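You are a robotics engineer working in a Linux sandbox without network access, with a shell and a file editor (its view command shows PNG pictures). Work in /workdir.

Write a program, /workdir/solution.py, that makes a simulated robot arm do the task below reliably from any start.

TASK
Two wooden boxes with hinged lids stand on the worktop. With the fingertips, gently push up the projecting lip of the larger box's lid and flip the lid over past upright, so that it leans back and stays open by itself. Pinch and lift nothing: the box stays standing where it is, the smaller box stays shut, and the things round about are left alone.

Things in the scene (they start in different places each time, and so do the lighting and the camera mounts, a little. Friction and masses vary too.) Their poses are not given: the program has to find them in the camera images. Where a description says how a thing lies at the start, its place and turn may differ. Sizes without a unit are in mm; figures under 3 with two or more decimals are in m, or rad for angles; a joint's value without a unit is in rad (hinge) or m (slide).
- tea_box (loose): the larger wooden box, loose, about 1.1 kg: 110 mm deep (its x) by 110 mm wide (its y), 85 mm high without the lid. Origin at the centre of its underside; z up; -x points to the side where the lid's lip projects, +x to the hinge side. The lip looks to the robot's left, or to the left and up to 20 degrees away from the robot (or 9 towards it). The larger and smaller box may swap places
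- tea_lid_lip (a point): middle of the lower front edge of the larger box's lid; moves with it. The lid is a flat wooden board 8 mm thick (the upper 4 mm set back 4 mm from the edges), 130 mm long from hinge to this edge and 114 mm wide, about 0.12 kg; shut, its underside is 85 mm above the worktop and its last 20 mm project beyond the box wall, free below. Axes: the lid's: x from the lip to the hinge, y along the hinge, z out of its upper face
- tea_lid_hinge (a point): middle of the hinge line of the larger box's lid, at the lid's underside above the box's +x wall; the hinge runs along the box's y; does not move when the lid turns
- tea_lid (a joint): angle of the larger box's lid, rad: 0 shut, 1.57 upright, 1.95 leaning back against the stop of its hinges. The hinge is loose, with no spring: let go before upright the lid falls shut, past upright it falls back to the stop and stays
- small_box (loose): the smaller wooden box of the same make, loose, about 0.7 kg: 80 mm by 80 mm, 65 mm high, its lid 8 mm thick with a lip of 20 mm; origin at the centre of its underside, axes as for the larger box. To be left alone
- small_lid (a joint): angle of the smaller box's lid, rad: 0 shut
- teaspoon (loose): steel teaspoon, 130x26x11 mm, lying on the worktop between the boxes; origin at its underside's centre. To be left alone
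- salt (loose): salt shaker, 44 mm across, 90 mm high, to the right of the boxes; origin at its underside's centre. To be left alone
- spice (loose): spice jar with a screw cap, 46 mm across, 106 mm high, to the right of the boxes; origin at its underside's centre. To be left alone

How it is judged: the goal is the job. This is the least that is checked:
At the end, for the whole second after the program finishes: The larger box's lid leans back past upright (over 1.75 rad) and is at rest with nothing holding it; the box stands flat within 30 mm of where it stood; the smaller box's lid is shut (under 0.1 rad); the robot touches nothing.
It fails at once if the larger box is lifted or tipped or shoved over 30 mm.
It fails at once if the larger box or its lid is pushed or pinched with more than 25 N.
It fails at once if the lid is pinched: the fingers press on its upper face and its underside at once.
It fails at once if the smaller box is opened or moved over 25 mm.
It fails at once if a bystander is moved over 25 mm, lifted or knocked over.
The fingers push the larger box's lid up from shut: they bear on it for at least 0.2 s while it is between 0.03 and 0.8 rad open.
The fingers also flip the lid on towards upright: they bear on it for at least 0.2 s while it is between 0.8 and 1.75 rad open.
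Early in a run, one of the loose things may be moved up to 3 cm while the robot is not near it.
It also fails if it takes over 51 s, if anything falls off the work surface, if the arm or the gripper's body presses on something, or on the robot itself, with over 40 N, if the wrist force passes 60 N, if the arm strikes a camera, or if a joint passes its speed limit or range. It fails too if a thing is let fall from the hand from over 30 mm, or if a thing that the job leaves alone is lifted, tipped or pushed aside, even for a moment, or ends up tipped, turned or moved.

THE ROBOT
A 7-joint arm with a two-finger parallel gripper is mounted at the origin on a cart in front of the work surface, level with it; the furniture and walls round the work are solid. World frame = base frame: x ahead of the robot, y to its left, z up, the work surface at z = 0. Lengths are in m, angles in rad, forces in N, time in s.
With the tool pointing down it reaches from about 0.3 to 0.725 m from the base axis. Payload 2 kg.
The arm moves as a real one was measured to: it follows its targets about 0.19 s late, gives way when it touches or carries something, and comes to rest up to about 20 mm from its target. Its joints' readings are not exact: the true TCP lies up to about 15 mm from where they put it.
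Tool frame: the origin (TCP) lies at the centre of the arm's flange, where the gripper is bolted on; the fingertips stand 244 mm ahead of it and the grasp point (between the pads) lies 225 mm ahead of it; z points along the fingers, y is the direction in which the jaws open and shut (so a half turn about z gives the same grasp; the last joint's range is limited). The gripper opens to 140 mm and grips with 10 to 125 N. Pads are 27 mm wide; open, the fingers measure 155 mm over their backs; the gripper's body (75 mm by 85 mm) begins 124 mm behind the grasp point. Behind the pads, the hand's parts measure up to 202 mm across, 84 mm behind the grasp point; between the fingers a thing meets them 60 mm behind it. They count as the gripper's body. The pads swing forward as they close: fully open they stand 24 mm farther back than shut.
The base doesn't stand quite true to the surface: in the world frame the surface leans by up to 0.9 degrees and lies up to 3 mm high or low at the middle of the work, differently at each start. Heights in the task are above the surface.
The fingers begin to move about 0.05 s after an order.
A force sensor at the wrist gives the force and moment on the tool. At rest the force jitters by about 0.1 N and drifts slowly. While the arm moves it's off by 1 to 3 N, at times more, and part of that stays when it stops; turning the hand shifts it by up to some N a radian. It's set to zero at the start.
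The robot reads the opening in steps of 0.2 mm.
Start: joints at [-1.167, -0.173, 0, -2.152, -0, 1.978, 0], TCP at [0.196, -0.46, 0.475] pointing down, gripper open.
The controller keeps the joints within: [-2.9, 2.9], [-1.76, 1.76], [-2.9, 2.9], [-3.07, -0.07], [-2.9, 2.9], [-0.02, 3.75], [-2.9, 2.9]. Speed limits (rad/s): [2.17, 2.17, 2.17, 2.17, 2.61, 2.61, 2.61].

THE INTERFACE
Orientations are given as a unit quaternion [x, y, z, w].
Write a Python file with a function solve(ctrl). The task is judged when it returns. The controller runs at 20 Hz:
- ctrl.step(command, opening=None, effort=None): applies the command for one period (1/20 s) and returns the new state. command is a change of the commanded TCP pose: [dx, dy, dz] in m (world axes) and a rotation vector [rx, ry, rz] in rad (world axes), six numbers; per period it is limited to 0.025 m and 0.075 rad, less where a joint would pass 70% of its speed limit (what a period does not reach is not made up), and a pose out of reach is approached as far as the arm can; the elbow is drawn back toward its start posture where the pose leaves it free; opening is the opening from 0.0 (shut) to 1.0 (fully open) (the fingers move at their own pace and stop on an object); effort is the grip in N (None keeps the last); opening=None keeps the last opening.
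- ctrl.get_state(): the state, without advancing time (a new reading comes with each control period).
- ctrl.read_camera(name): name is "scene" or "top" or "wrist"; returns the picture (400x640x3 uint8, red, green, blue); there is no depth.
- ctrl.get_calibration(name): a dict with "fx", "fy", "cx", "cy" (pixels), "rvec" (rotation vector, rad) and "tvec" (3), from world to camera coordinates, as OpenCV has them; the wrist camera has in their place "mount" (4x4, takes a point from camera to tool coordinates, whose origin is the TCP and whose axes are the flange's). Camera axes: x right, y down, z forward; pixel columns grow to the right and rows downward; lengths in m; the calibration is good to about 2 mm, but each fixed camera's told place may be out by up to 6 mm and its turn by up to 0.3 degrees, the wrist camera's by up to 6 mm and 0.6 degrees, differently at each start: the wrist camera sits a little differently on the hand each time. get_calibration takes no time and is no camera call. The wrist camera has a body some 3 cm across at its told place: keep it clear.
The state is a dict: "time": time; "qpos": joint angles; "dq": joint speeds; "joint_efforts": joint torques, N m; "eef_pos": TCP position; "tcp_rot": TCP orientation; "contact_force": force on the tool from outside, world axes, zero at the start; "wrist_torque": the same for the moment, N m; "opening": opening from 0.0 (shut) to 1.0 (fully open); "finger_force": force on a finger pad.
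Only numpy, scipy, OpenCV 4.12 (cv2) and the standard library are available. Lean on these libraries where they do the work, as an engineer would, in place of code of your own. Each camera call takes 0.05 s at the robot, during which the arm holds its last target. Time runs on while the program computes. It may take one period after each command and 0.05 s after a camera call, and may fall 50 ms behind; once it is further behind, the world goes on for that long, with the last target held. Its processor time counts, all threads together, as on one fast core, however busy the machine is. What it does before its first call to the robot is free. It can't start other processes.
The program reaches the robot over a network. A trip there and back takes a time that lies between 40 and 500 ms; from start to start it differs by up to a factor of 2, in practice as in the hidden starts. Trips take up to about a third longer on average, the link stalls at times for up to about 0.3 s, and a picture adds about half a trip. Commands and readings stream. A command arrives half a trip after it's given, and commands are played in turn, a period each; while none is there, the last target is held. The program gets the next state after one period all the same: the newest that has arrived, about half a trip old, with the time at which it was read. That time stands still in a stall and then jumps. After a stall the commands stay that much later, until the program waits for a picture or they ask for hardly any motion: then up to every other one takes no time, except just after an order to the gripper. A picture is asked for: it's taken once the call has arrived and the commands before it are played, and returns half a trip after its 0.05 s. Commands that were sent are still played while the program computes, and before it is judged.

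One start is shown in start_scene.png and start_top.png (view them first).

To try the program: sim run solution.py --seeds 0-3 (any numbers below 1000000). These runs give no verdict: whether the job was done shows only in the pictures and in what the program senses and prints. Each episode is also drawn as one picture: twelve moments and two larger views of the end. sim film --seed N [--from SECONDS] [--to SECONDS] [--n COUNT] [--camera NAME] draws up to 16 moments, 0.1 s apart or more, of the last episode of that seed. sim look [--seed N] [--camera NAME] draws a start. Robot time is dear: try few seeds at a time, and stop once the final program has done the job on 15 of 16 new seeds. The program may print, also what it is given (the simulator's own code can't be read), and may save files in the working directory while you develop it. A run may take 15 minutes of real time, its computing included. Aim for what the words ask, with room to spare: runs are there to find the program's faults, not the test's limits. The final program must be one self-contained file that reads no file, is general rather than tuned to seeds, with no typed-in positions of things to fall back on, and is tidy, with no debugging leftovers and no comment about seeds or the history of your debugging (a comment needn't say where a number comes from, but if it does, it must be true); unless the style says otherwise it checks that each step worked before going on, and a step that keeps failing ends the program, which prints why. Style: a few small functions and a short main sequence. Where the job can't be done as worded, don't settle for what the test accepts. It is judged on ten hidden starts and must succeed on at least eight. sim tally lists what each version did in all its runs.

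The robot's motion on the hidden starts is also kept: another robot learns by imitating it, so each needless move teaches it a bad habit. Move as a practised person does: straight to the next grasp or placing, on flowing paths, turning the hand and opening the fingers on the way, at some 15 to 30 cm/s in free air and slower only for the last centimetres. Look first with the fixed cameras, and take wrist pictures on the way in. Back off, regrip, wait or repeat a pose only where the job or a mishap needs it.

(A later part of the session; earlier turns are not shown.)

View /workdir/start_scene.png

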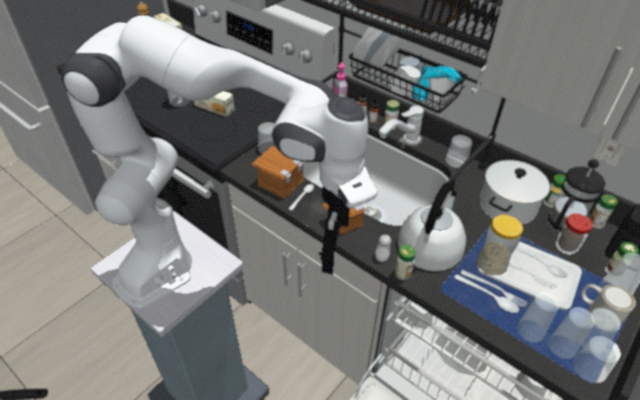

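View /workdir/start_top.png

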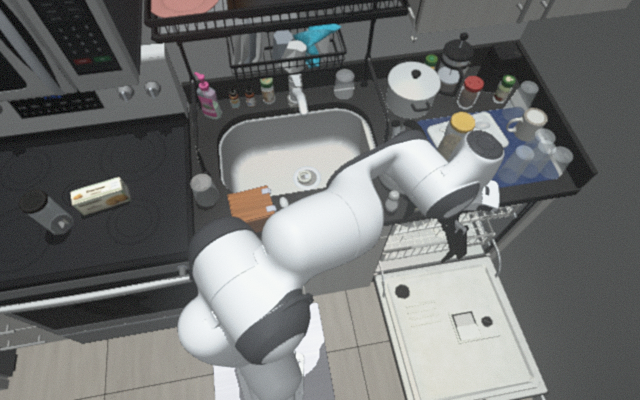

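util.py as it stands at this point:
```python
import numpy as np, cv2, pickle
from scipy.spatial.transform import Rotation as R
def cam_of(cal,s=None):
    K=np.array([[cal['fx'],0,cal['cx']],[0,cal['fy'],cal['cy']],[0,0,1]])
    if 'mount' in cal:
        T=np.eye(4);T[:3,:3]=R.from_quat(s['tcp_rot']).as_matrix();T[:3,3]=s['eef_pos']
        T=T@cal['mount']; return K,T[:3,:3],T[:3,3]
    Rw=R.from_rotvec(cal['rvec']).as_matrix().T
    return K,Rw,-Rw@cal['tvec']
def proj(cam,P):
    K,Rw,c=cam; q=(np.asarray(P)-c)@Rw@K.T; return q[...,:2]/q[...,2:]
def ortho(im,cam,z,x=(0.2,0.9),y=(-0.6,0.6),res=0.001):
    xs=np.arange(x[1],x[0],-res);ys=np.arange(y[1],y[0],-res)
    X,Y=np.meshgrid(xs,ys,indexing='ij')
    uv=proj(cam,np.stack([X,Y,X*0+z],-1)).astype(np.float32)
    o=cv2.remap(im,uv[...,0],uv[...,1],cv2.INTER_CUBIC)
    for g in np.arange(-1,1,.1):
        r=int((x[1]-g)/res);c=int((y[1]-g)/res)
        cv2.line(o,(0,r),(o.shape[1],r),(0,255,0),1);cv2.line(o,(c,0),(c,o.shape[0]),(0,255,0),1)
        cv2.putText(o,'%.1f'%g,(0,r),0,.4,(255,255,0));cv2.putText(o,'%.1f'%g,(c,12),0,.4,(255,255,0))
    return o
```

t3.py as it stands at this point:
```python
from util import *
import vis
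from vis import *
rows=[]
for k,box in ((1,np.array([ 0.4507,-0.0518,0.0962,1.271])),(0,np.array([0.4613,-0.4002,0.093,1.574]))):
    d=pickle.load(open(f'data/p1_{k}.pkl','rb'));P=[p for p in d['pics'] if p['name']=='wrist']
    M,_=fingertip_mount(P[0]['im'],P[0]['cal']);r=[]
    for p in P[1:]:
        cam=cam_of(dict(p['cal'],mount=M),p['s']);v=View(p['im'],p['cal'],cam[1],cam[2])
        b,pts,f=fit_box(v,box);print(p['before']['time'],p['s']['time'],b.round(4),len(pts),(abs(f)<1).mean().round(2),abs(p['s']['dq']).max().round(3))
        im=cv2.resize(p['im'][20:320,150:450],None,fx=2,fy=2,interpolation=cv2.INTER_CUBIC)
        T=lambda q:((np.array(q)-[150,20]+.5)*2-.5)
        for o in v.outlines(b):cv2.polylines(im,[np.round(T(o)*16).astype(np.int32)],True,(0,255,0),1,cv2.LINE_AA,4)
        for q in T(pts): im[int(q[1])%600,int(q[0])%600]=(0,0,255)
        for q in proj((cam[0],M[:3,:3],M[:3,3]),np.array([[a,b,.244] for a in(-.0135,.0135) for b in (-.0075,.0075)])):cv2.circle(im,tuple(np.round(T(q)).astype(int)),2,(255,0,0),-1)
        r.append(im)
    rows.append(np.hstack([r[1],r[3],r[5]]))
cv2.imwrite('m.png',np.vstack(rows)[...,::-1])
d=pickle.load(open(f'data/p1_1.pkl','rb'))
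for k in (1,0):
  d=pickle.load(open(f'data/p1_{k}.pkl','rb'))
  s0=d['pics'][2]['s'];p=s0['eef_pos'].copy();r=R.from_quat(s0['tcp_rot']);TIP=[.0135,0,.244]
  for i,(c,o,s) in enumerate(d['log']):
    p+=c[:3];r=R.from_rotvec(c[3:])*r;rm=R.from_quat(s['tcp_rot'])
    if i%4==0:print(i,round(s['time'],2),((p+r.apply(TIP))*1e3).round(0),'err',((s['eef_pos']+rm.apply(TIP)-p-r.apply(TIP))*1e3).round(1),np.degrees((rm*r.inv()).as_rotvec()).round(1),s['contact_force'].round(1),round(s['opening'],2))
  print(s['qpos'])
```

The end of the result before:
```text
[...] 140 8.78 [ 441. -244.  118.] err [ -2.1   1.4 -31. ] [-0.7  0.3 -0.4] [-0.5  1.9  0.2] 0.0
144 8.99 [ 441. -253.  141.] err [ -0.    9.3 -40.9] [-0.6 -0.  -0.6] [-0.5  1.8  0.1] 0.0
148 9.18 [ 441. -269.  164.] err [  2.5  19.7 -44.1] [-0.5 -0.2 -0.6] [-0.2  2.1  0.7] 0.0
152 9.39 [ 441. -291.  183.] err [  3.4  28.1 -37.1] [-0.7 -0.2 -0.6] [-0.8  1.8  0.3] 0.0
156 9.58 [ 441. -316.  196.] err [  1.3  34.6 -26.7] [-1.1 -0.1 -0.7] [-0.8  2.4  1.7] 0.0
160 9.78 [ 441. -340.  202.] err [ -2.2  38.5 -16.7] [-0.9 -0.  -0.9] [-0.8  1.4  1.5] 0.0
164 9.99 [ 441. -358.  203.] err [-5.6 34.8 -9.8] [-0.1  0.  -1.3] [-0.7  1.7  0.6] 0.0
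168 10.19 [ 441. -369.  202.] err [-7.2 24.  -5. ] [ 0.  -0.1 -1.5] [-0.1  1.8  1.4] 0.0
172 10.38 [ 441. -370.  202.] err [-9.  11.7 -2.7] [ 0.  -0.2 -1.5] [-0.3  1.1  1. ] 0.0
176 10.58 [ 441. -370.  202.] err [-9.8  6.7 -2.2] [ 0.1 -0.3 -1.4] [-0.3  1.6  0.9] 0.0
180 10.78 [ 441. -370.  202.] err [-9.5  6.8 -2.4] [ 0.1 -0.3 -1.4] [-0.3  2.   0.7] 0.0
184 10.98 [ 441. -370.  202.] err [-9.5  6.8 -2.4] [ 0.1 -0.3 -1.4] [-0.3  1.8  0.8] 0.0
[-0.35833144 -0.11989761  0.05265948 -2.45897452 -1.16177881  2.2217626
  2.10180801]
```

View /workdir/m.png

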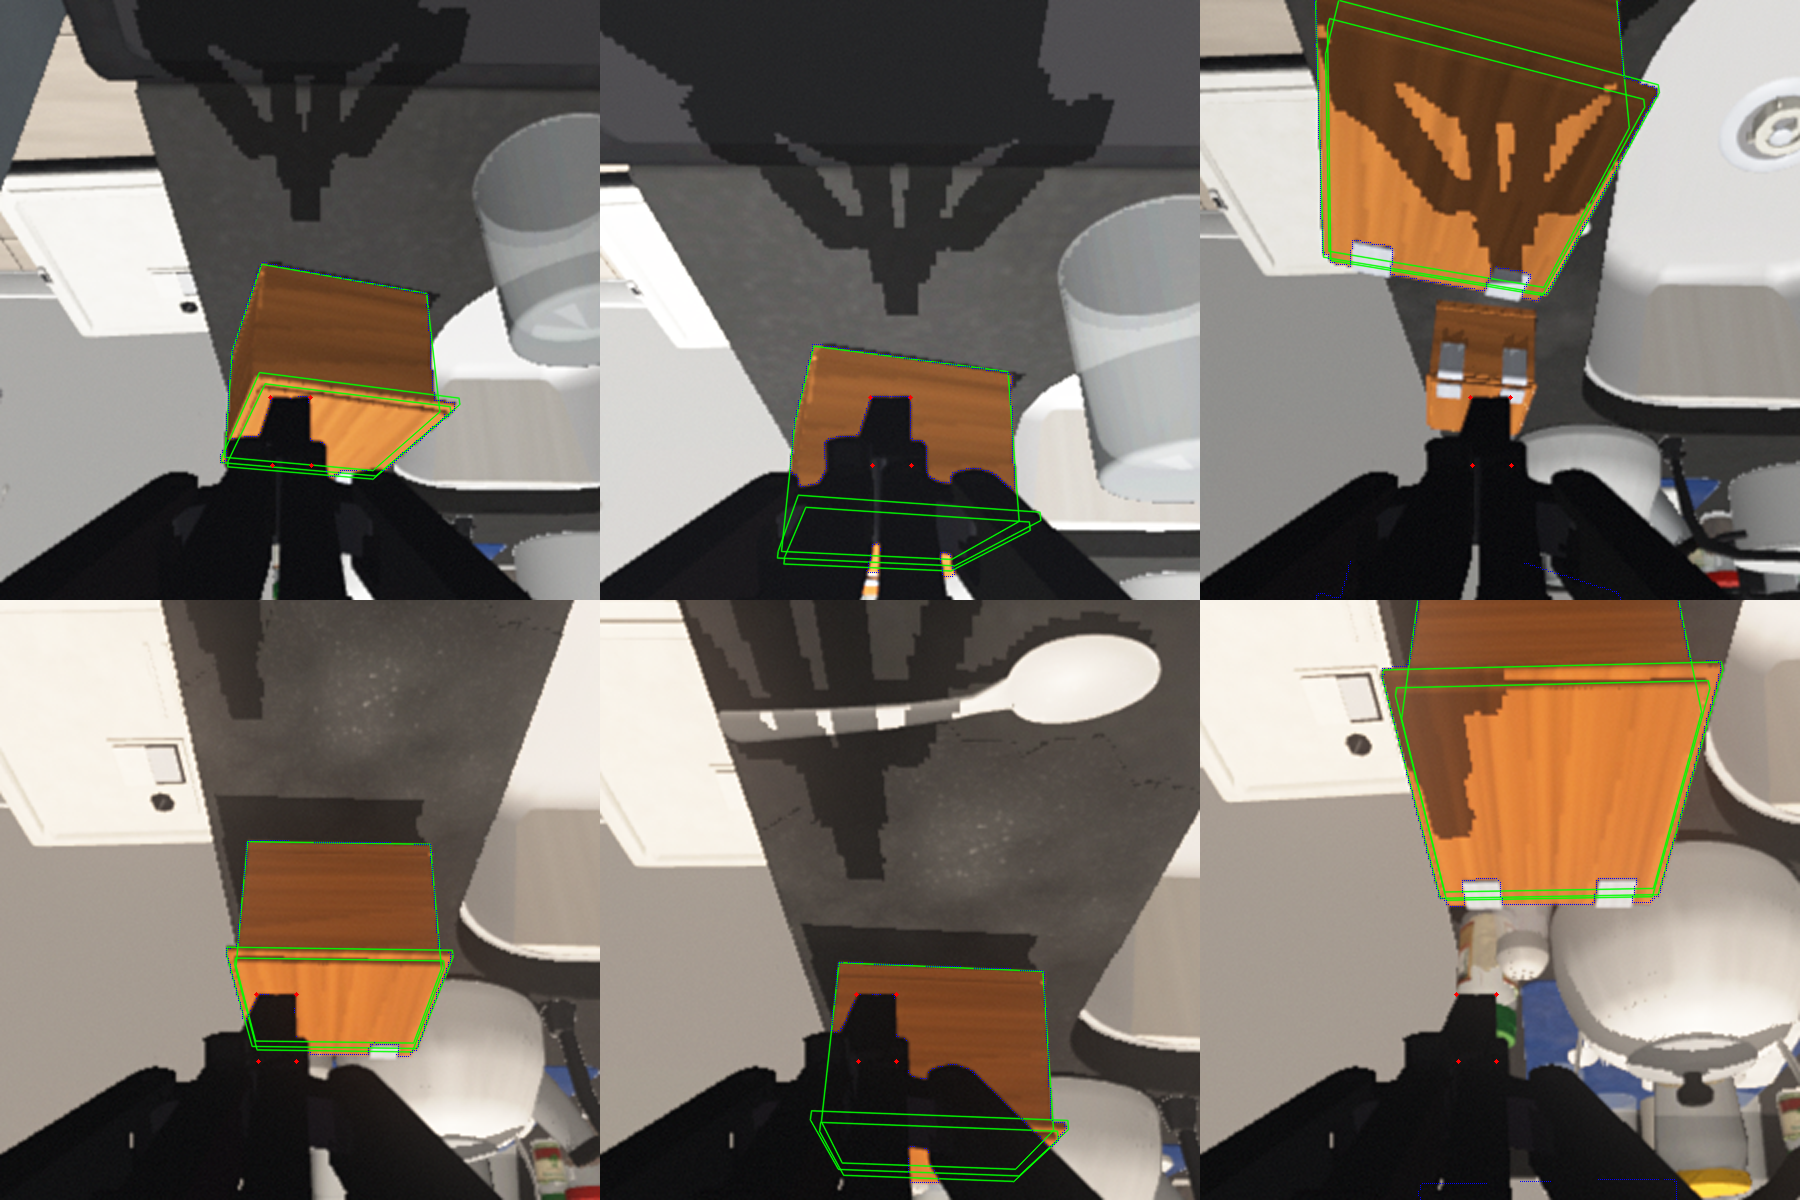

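```bash
cd /workdir; cat > t4.py <<'E'
from util import *
d=pickle.load(open('data/p1_0.pkl','rb'))
a,b=d['pics'][-2],d['pics'][-1]
cv2.imwrite('m.png',np.vstack([cv2.resize(p['im'][:300,:400],None,fx=3,fy=3,interpolation=cv2.INTER_CUBIC) for p in (a,b)])[...,::-1])
E
python3 t4.py
```

View /workdir/m.png

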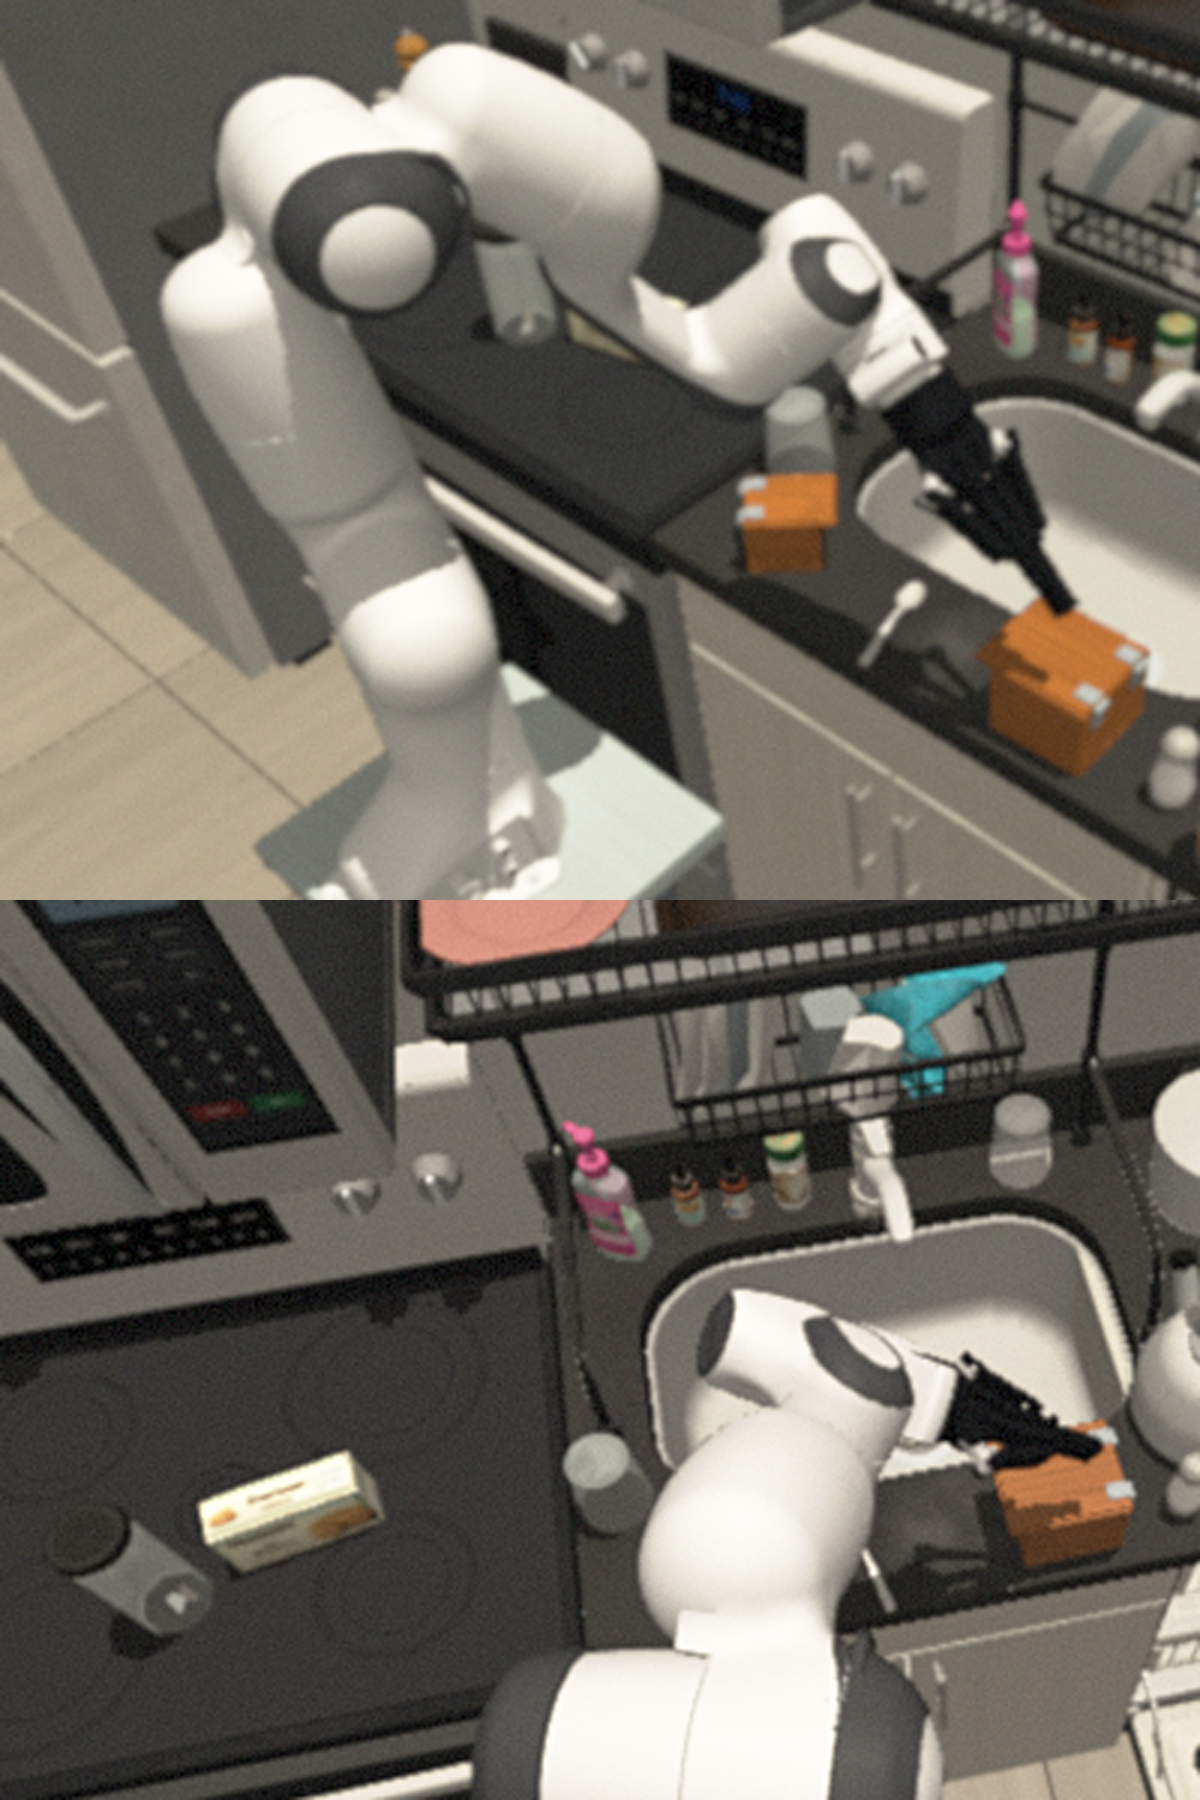

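```bash
cd /workdir; cat > t5.py <<'E'
from util import *
d=pickle.load(open('data/p1_0.pkl','rb'))
S,T=[cam_of(p['cal']) for p in d['pics'][-2:]]
def ray(c,u,v): K,Rw,o=c;r=Rw@np.linalg.solve(K,[u/3,v/3,1]);return o,r/np.linalg.norm(r)
def tri(a,b):
    (o1,r1),(o2,r2)=ray(S,*a),ray(T,b[0],b[1]-900);t=np.linalg.lstsq(np.c_[r1,-r2],o2-o1,rcond=None)[0];return (o1+t[0]*r1).round(3),(o2+t[1]*r2).round(3)
print('glass top',tri((797,408),(598,1462)))
print('jar base',tri((525,327),(178,1600)))
o,r=ray(T,88,1538-900)
for z in(.15,.2,.25):print('jar top',o+r*(z-o[2])/r[2])
print('micro corner',tri((778,32),(395,1170)))
o,r=ray(T,395,1170-900)
for y in(.18,.2,.22):print('micro',o+r*(y-o[1])/r[1])
E
python3 t5.py
```

```text
glass top (array([0.583, 0.149, 0.08 ]), array([0.575, 0.152, 0.076]))
jar base (array([0.549, 0.619, 0.01 ]), array([0.543, 0.621, 0.008]))
jar top [0.55134108 0.62849133 0.15      ]
jar top [0.51966888 0.59542219 0.2       ]
jar top [0.48799669 0.56235304 0.25      ]
micro corner (array([0.656, 0.196, 0.489]), array([0.635, 0.205, 0.471]))
micro [0.57062792 0.18       0.53525406]
micro [0.62282305 0.2        0.48345621]
micro [0.67501818 0.22       0.43165837]
```

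```bash
cd /workdir; cat > solution.py <<'E'
"""Flip open the lid of the larger wooden box with the shut fingertips.

The hand slants down towards the box from the side of the lip, slips the upper
corner of its fingertips under the lip and follows an arc about the hinge.

A box pose is (x, y, z, yaw): the middle of the hinge line and the direction of
the lip. Points on the box are (out towards the lip, along the hinge, up).
"""
from collections import deque

import cv2
import numpy as np
from scipy.interpolate import BPoly
from scipy.optimize import least_squares
from scipy.spatial.transform import Rotation, Slerp

PERIOD = 0.05
UP = np.array([0.0, 0.0, 1.0])
LEFT = np.pi / 2

# The larger box.
SIDE, HEIGHT, LID_LENGTH, LID_WIDTH, LID_STEP, LID_STOP = 0.110, 0.085, 0.130, 0.114, 0.004, 1.95

# The gripper, in the tool frame. TIP is the fingertip corner that goes under the lip.
PAD_HALF, JAW_HALF, REACH_OPEN, REACH_SHUT = 0.0135, 0.070, 0.220, 0.244
TIP = np.array([PAD_HALF, 0.0, REACH_SHUT])

# The way of TIP on the box; it keeps to the robot's half of the lip.
SLANT = np.radians(40)
ASIDE = 0.020
ABOVE = np.array([0.170, ASIDE, 0.080])
FACING = np.array([0.150, ASIDE, -0.019])
UNDER = np.array([0.118, ASIDE, -0.019])
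CLEAR = np.array([0.060, ASIDE, 0.135])
PUSH_RADIUS, RELEASE_ANGLE = 0.108, 1.72

FORCE_LIMIT = 8.0
ATTEMPTS = 3


class Mishap(Exception):
    """A step did not work."""


# ---------------------------------------------------------------- geometry

def cuboid(xs, ys, zs):
    return np.array([[x, y, z] for x in xs for y in ys for z in zs])


def on_box(box, points):
    return box[:3] + points @ Rotation.from_rotvec(box[3] * UP).as_matrix().T


BODY = cuboid((0, SIDE), (-SIDE / 2, SIDE / 2), (-HEIGHT, 0))
BOARD = cuboid((0, LID_LENGTH), (-LID_WIDTH / 2, LID_WIDTH / 2), (0, LID_STEP))
PANEL = cuboid((LID_STEP, LID_LENGTH - LID_STEP),
               (LID_STEP - LID_WIDTH / 2, LID_WIDTH / 2 - LID_STEP), (LID_STEP, 2 * LID_STEP))
SHUT_BOX = np.array([BODY, BOARD, PANEL])
OPEN_LID = Rotation.from_rotvec([0, -LID_STOP, 0]).apply(BOARD)[None]
SHUT_HAND = np.array([cuboid((-PAD_HALF, PAD_HALF), (-0.016, 0.016), (0.10, REACH_SHUT)),
                      cuboid((-PAD_HALF, PAD_HALF), (-0.065, 0.065), (0.10, 0.175))])


class View:
    """A picture with the pose (rot, origin) of the camera that took it."""

    def __init__(self, image, cal, rot, origin):
        self.image, self.rot, self.origin = image, rot, origin
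        self.focal = np.array([cal["fx"], cal["fy"]])
        self.centre = np.array([cal["cx"], cal["cy"]])

    def project(self, points):
        p = (points - self.origin) @ self.rot
        return p[..., :2] / p[..., 2:] * self.focal + self.centre

    def point_at(self, pixel, z):
        ray = self.rot @ np.append((pixel - self.centre) / self.focal, 1)
        return self.origin + ray * (z - self.origin[2]) / ray[2]

    def outlines(self, solids):
        return [p[cv2.convexHull(p.astype(np.float32), returnPoints=False).ravel()]
                for p in self.project(solids)]

    def silhouette(self, solids):
        mask = np.zeros(self.image.shape[:2], np.uint8)
        for outline in self.outlines(solids):
            cv2.fillConvexPoly(mask, np.round(outline).astype(np.int32), 1)
        return mask > 0


def distance_outside(pixels, outlines):
    """Signed distance of the pixels from a union of convex outlines."""
    distances = []
    for corners in outlines:
        sides = np.roll(corners, -1, 0) - corners
        normals = sides[:, ::-1] * [1, -1] / np.hypot(*sides.T)[:, None]
        distances.append((normals @ pixels.T - (corners * normals).sum(1)[:, None]).max(0))
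    return np.min(distances, 0)


# -------------------------------------------------------------- perception

def fixed_view(ctrl, name):
    cal = ctrl.get_calibration(name)
    rot = Rotation.from_rotvec(cal["rvec"]).as_matrix().T
    return View(ctrl.read_camera(name), cal, rot, -rot @ cal["tvec"])


def open_fingertip(view, side):
    """The inner corner of an open fingertip: (place in the tool frame, pixel where it is seen)."""
    corner = np.array([-PAD_HALF, side * JAW_HALF, REACH_OPEN])
    light = np.log(view.image[..., 1] + np.float32(10))
    shifts = np.mgrid[-15:15.1:0.5, -15:15.1:0.5].reshape(2, -1).T

    def light_at(pixels):
        return cv2.remap(light, (shifts[:, None] + pixels).astype(np.float32), None, cv2.INTER_LINEAR)

    score = 0
    for run, outward in (([0.022, 0, 0], [side, 0]), ([0, side * 0.006, 0], [0, -1])):
        edge = view.project(np.linspace(corner, corner + run, 12))
        contrast = light_at(edge + outward) - light_at(edge - outward)
        score = score + np.sqrt(contrast.clip(0)).mean(1)
    return corner, view.project(corner) + shifts[score.argmax()]


class WristCamera:
    """The wrist camera, its place on the hand corrected by where it sees the open fingertips."""

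    def __init__(self, ctrl):
        self.ctrl, self.cal = ctrl, ctrl.get_calibration("wrist")
        mount, image = np.array(self.cal["mount"]), ctrl.read_camera("wrist")

        def placed_at(origin):
            return View(image, self.cal, mount[:3, :3], origin)

        corners, pixels = zip(*(open_fingertip(placed_at(mount[:3, 3]), side) for side in (1, -1)))
        fit = least_squares(lambda o: (placed_at(o).project(np.array(corners)) - pixels).ravel(), mount[:3, 3])
        trusted = np.abs(fit.fun).max() < 2.5 and np.linalg.norm(fit.x - mount[:3, 3]) < 0.012
        self.on_hand = placed_at(fit.x if trusted else mount[:3, 3])
        self.hidden = cv2.dilate(self.on_hand.silhouette(SHUT_HAND).astype(np.uint8), np.ones((7, 7))) > 0
        self.first_view = self.in_world(image)

    def in_world(self, image):
        state = self.ctrl.get_state()
        rot = Rotation.from_quat(state["tcp_rot"]).as_matrix()
        return View(image, self.cal, rot @ self.on_hand.rot, state["eef_pos"] + rot @ self.on_hand.origin)

    def view(self):
        return self.in_world(self.ctrl.read_camera("wrist"))


def wood_mask(image):
    hsv = cv2.cvtColor(cv2.blur(image, (3, 3)), cv2.COLOR_RGB2HSV)
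    return cv2.inRange(hsv, (5, 115, 18), (22, 255, 255))


def box_candidates(view):
    """For each patch of wood within reach: (overlap with the larger box's silhouette, box pose)."""
    _, labels, stats, centres = cv2.connectedComponentsWithStats(wood_mask(view.image))
    for label in np.flatnonzero(stats[1:, cv2.CC_STAT_AREA] > 400) + 1:
        middle = view.point_at(centres[label], 0.6 * HEIGHT)
        if 0.3 < np.hypot(*middle[:2]) < 0.725:
            box = np.array([middle[0], middle[1] - SIDE / 2, HEIGHT, LEFT])
            drawn = np.argwhere(view.silhouette(on_box(box, SHUT_BOX))).mean(0)[::-1]
            box[:3] += middle - view.point_at(drawn, middle[2])
            model, patch = view.silhouette(on_box(box, SHUT_BOX)), labels == label
            yield (model & patch).sum() / (model | patch).sum(), box


def find_box(views):
    """Rough pose of the larger box, from the view that shows it best."""
    candidates = [c for view in views for c in box_candidates(view)]
    overlap, box = max(candidates, key=lambda c: c[0], default=(0, None))
    if overlap < 0.55:
        raise Mishap("no camera shows the larger box")
    return box


def box_edges(view, hidden, box):
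    """Edge pixels round the patches of wood where the box is expected."""
    count, labels, stats, _ = cv2.connectedComponentsWithStats(wood_mask(view.image))
    inside = np.bincount(labels[view.silhouette(on_box(box, SHUT_BOX))], minlength=count)
    belongs = inside > 0.1 * stats[:, cv2.CC_STAT_AREA]
    belongs[0] = False
    rim = cv2.morphologyEx(belongs[labels].astype(np.uint8), cv2.MORPH_GRADIENT, np.ones((3, 3)))
    edges = cv2.Canny(cv2.subtract(view.image[..., 0], view.image[..., 2]), 20, 40, L2gradient=True)
    return np.argwhere((edges > 0) & (rim > 0) & ~hidden)[:, ::-1].astype(float)


def measure_box(camera, box):
    """Fit the shut box's silhouette to a new wrist picture, starting from the given pose."""
    view = camera.view()
    pixels = box_edges(view, camera.hidden, box)
    if len(pixels) < 80:
        raise Mishap("the wrist camera does not see the box")

    def misfit(pose):
        return distance_outside(pixels, view.outlines(on_box(pose, SHUT_BOX)))

    for tolerance in (20, 4, 0.8):
        box = least_squares(misfit, box, loss="cauchy", f_scale=tolerance, x_scale=[1, 1, 1, 10],
                            ftol=1e-2, max_nfev=15).x
    if np.mean(np.abs(misfit(box)) < 1.5) < 0.55 or abs(box[2] - HEIGHT) > 0.03 or abs(box[3] - LEFT) > 0.6:
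        raise Mishap("what the wrist camera sees does not fit the larger box")
    return box


def lid_is_open(camera, box):
    """Whether wood fills the place of the lid leaning against its stop."""
    view = camera.view()
    lid = view.silhouette(on_box(box, OPEN_LID)) & ~camera.hidden
    return np.count_nonzero(wood_mask(view.image)[lid]) > 0.75 * lid.sum()


# ------------------------------------------------------------------ motion

class Arm:
    """Leads TIP along paths with the fingers shut, making up for the arm's sag and friction."""

    def __init__(self, ctrl):
        self.ctrl = ctrl
        state = ctrl.get_state()
        self.tcp, self.rot = np.array(state["eef_pos"]), Rotation.from_quat(state["tcp_rot"])
        self.tip = self.goal = self.tcp + self.rot.apply(TIP)
        self.force = state["contact_force"]
        self.offset = np.zeros(3)
        self.sent = deque([self.goal] * 11, maxlen=11)

    def step(self, goal, rot):
        tcp = goal + self.offset - rot.apply(TIP)
        state = self.ctrl.step(np.r_[tcp - self.tcp, (rot * self.rot.inv()).as_rotvec()], opening=0.0, effort=10)
        self.sent.append(goal + self.offset)
        self.goal, self.tcp, self.rot = goal, tcp, rot
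        self.tip = state["eef_pos"] + Rotation.from_quat(state["tcp_rot"]).apply(TIP)
        self.force = state["contact_force"]
        # The lag varies, so the tip is compared with the nearest target of 0.2 to 0.5 s ago.
        due = np.array(self.sent)[:-4]
        errors = np.linspace(due[:-1], due[1:], 10).reshape(-1, 3) - self.offset - self.tip
        self.offset = self.offset + 0.2 * errors[np.linalg.norm(errors, axis=1).argmin()]

    def follow(self, curve, speed, rot=None, guarded=True):
        """Run along a finely sampled curve, easing in and out, and turn the hand on the way."""
        way = np.r_[0, np.cumsum(np.linalg.norm(np.diff(curve, axis=0), axis=1))]
        turn = Slerp([0, 1], Rotation.concatenate([self.rot, self.rot if rot is None else rot]))
        cruise = max(1, round(way[-1] / speed / PERIOD))
        shares = np.cumsum(np.convolve(np.ones(cruise), np.hanning(12)))
        free_force = self.force
        for share in shares[1:-1] / shares[-1]:
            self.step(np.array([np.interp(share * way[-1], way, axis) for axis in curve.T]), turn(share))
            if guarded and np.linalg.norm(self.force - free_force) > FORCE_LIMIT:
                raise Mishap("the hand met something firm")

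    def sweep(self, points, speed, rot=None, guarded=True):
        """Follow the Bezier curve that these control points draw from the present goal."""
        curve = BPoly(np.array([self.goal, *points])[:, None], [0, 1])
        self.follow(curve(np.linspace(0, 1, 50)), speed, rot, guarded)

    def arrive(self, tolerance):
        for _ in range(40):
            if np.linalg.norm(self.tip - self.goal) < tolerance:
                return
            self.step(self.goal, self.rot)
        raise Mishap("the fingertips do not reach their place")


def hand_rotation(box):
    """Fingers slanting down at the lip, jaws level, camera below; the wrist stays on the robot's side."""
    heading = max(box[3], LEFT)
    return Rotation.from_euler("ZYX", [heading + np.pi, SLANT - np.pi / 2, np.pi])


def slip_under_lip(arm, camera, box):
    """From above the lip down and in under it; returns the box pose as last measured."""
    box = measure_box(camera, box)
    facing = on_box(box, FACING)
    arm.sweep([on_box(box, [ABOVE[0], ASIDE, 0.04]), facing + 0.03 * UP, facing], 0.15, hand_rotation(box))
    arm.arrive(0.008)
    box = measure_box(camera, box)
    arm.sweep([on_box(box, UNDER)], 0.06)
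    arm.arrive(0.004)
    return box


def flip_lid(arm, box):
    """Push the lip up and carry the lid on an arc about the hinge to just past upright."""
    angles = np.linspace(0, RELEASE_ANGLE, 60)
    radii = np.interp(angles, [0.15, 0.7], [UNDER[0], PUSH_RADIUS])
    arc = np.c_[radii * np.cos(angles), np.full_like(angles, ASIDE), radii * np.sin(angles)]
    arm.follow(np.vstack([arm.goal, on_box(box, arc)]), 0.10)
    arm.arrive(0.010)


def back_off(arm, box):
    """After a mishap: out from the box at the present height, then up to above the lip."""
    above = on_box(box, ABOVE)
    arm.sweep([np.r_[above[:2], arm.goal[2]], above], 0.10, guarded=False)


def open_box(ctrl):
    views = [fixed_view(ctrl, "scene"), fixed_view(ctrl, "top")]
    camera = WristCamera(ctrl)
    box = find_box(views + [camera.first_view])
    arm = Arm(ctrl)
    above = on_box(box, ABOVE)
    arm.sweep([(arm.goal + above) / 2 + [0.06, 0, 0.05], above], 0.22, hand_rotation(box))
    for attempt in range(1, ATTEMPTS + 1):
        try:
            box = slip_under_lip(arm, camera, box)
            flip_lid(arm, box)
            arm.sweep([on_box(box, CLEAR)], 0.15)
            arm.arrive(0.015)
            if lid_is_open(camera, box):
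                return
            raise Mishap("the lid did not stay open")
        except Mishap as mishap:
            print(f"attempt {attempt}: {mishap}")
            back_off(arm, box)
    raise Mishap(f"{ATTEMPTS} attempts failed")


def solve(ctrl):
    try:
        open_box(ctrl)
        print("the lid is open")
    except Mishap as mishap:
        print(f"giving up: {mishap}")
E
cat > t6.py <<'E'
from util import *
import solution as S,time
print(S.hand_rotation([0,0,0,np.pi/2]).as_matrix().T.round(3))
class Fake:
    def __init__(s,p): s.p=p
    def get_calibration(s,n): return s.p['cal']
    def read_camera(s,n): return s.p['im']
    def get_state(s): return s.p['s']
rng=np.random.default_rng(0)
for k,box in ((1,np.array([ 0.4507,-0.0518,0.0962,1.271])),(0,np.array([0.4613,-0.4002,0.093,1.574]))):
    d=pickle.load(open(f'data/p1_{k}.pkl','rb'));P=[p for p in d['pics'] if p['name']=='wrist']
    f=Fake(P[0]);t=time.process_time();c=S.WristCamera(f);print(c.on_hand.origin-P[0]['cal']['mount'][:3,3],time.process_time()-t)
    for i,p in enumerate(P[1:]):
        f.p=p;out=[];t=time.process_time()
        for j in range(30):
            g=box+rng.uniform(-1,1,4)*([.05,.05,.012,.3] if i<2 else [.025,.025,.005,.05])
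            try: out.append(S.measure_box(c,g))
            except S.Mishap as e: pass
        out=np.array(out);print(i,len(out),np.median(out,0).round(4),np.ptp(out,axis=0).round(4),round((time.process_time()-t)/30,3),S.lid_is_open(c,box))
E
python3 t6.py
```

```text
[[-0.    -0.643  0.766]
 [-1.     0.     0.   ]
 [-0.    -0.766 -0.643]]
[-0.00484104  0.00055251  0.00407868] 0.015851983999999986
0 28 [ 0.4518 -0.0508  0.0963  1.2639] [0. 0. 0. 0.] 0.037 False
1 27 [ 0.4505 -0.052   0.0964  1.2691] [0. 0. 0. 0.] 0.037 False
2 30 [ 0.4506 -0.0557  0.0899  1.2708] [0. 0. 0. 0.] 0.031 False
3 30 [ 0.4487 -0.0519  0.0945  1.271 ] [0. 0. 0. 0.] 0.033 False
4 30 [ 0.4488 -0.0524  0.0944  1.2712] [0. 0. 0. 0.] 0.033 False
5 28 [ 0.4503 -0.0517  0.0955  1.283 ] [0. 0. 0. 0.] 0.035 False
[-0.00396355 -0.00494421  0.00288303] 0.01281413799999953
0 28 [ 0.4612 -0.399   0.0918  1.5737] [0. 0. 0. 0.] 0.038 True
1 28 [ 0.4618 -0.401   0.0921  1.5775] [0. 0. 0. 0.] 0.038 False
2 30 [ 0.4579 -0.3983  0.0807  1.5506] [0. 0. 0. 0.] 0.034 False
3 29 [ 0.4596 -0.4004  0.0925  1.5463] [0. 0. 0. 0.] 0.035 False
4 30 [ 0.4596 -0.4004  0.0923  1.544 ] [0. 0. 0. 0.] 0.034 False
5 30 [ 0.4614 -0.4022  0.0921  1.5691] [0.     0.     0.     0.0001] 0.038 False
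```

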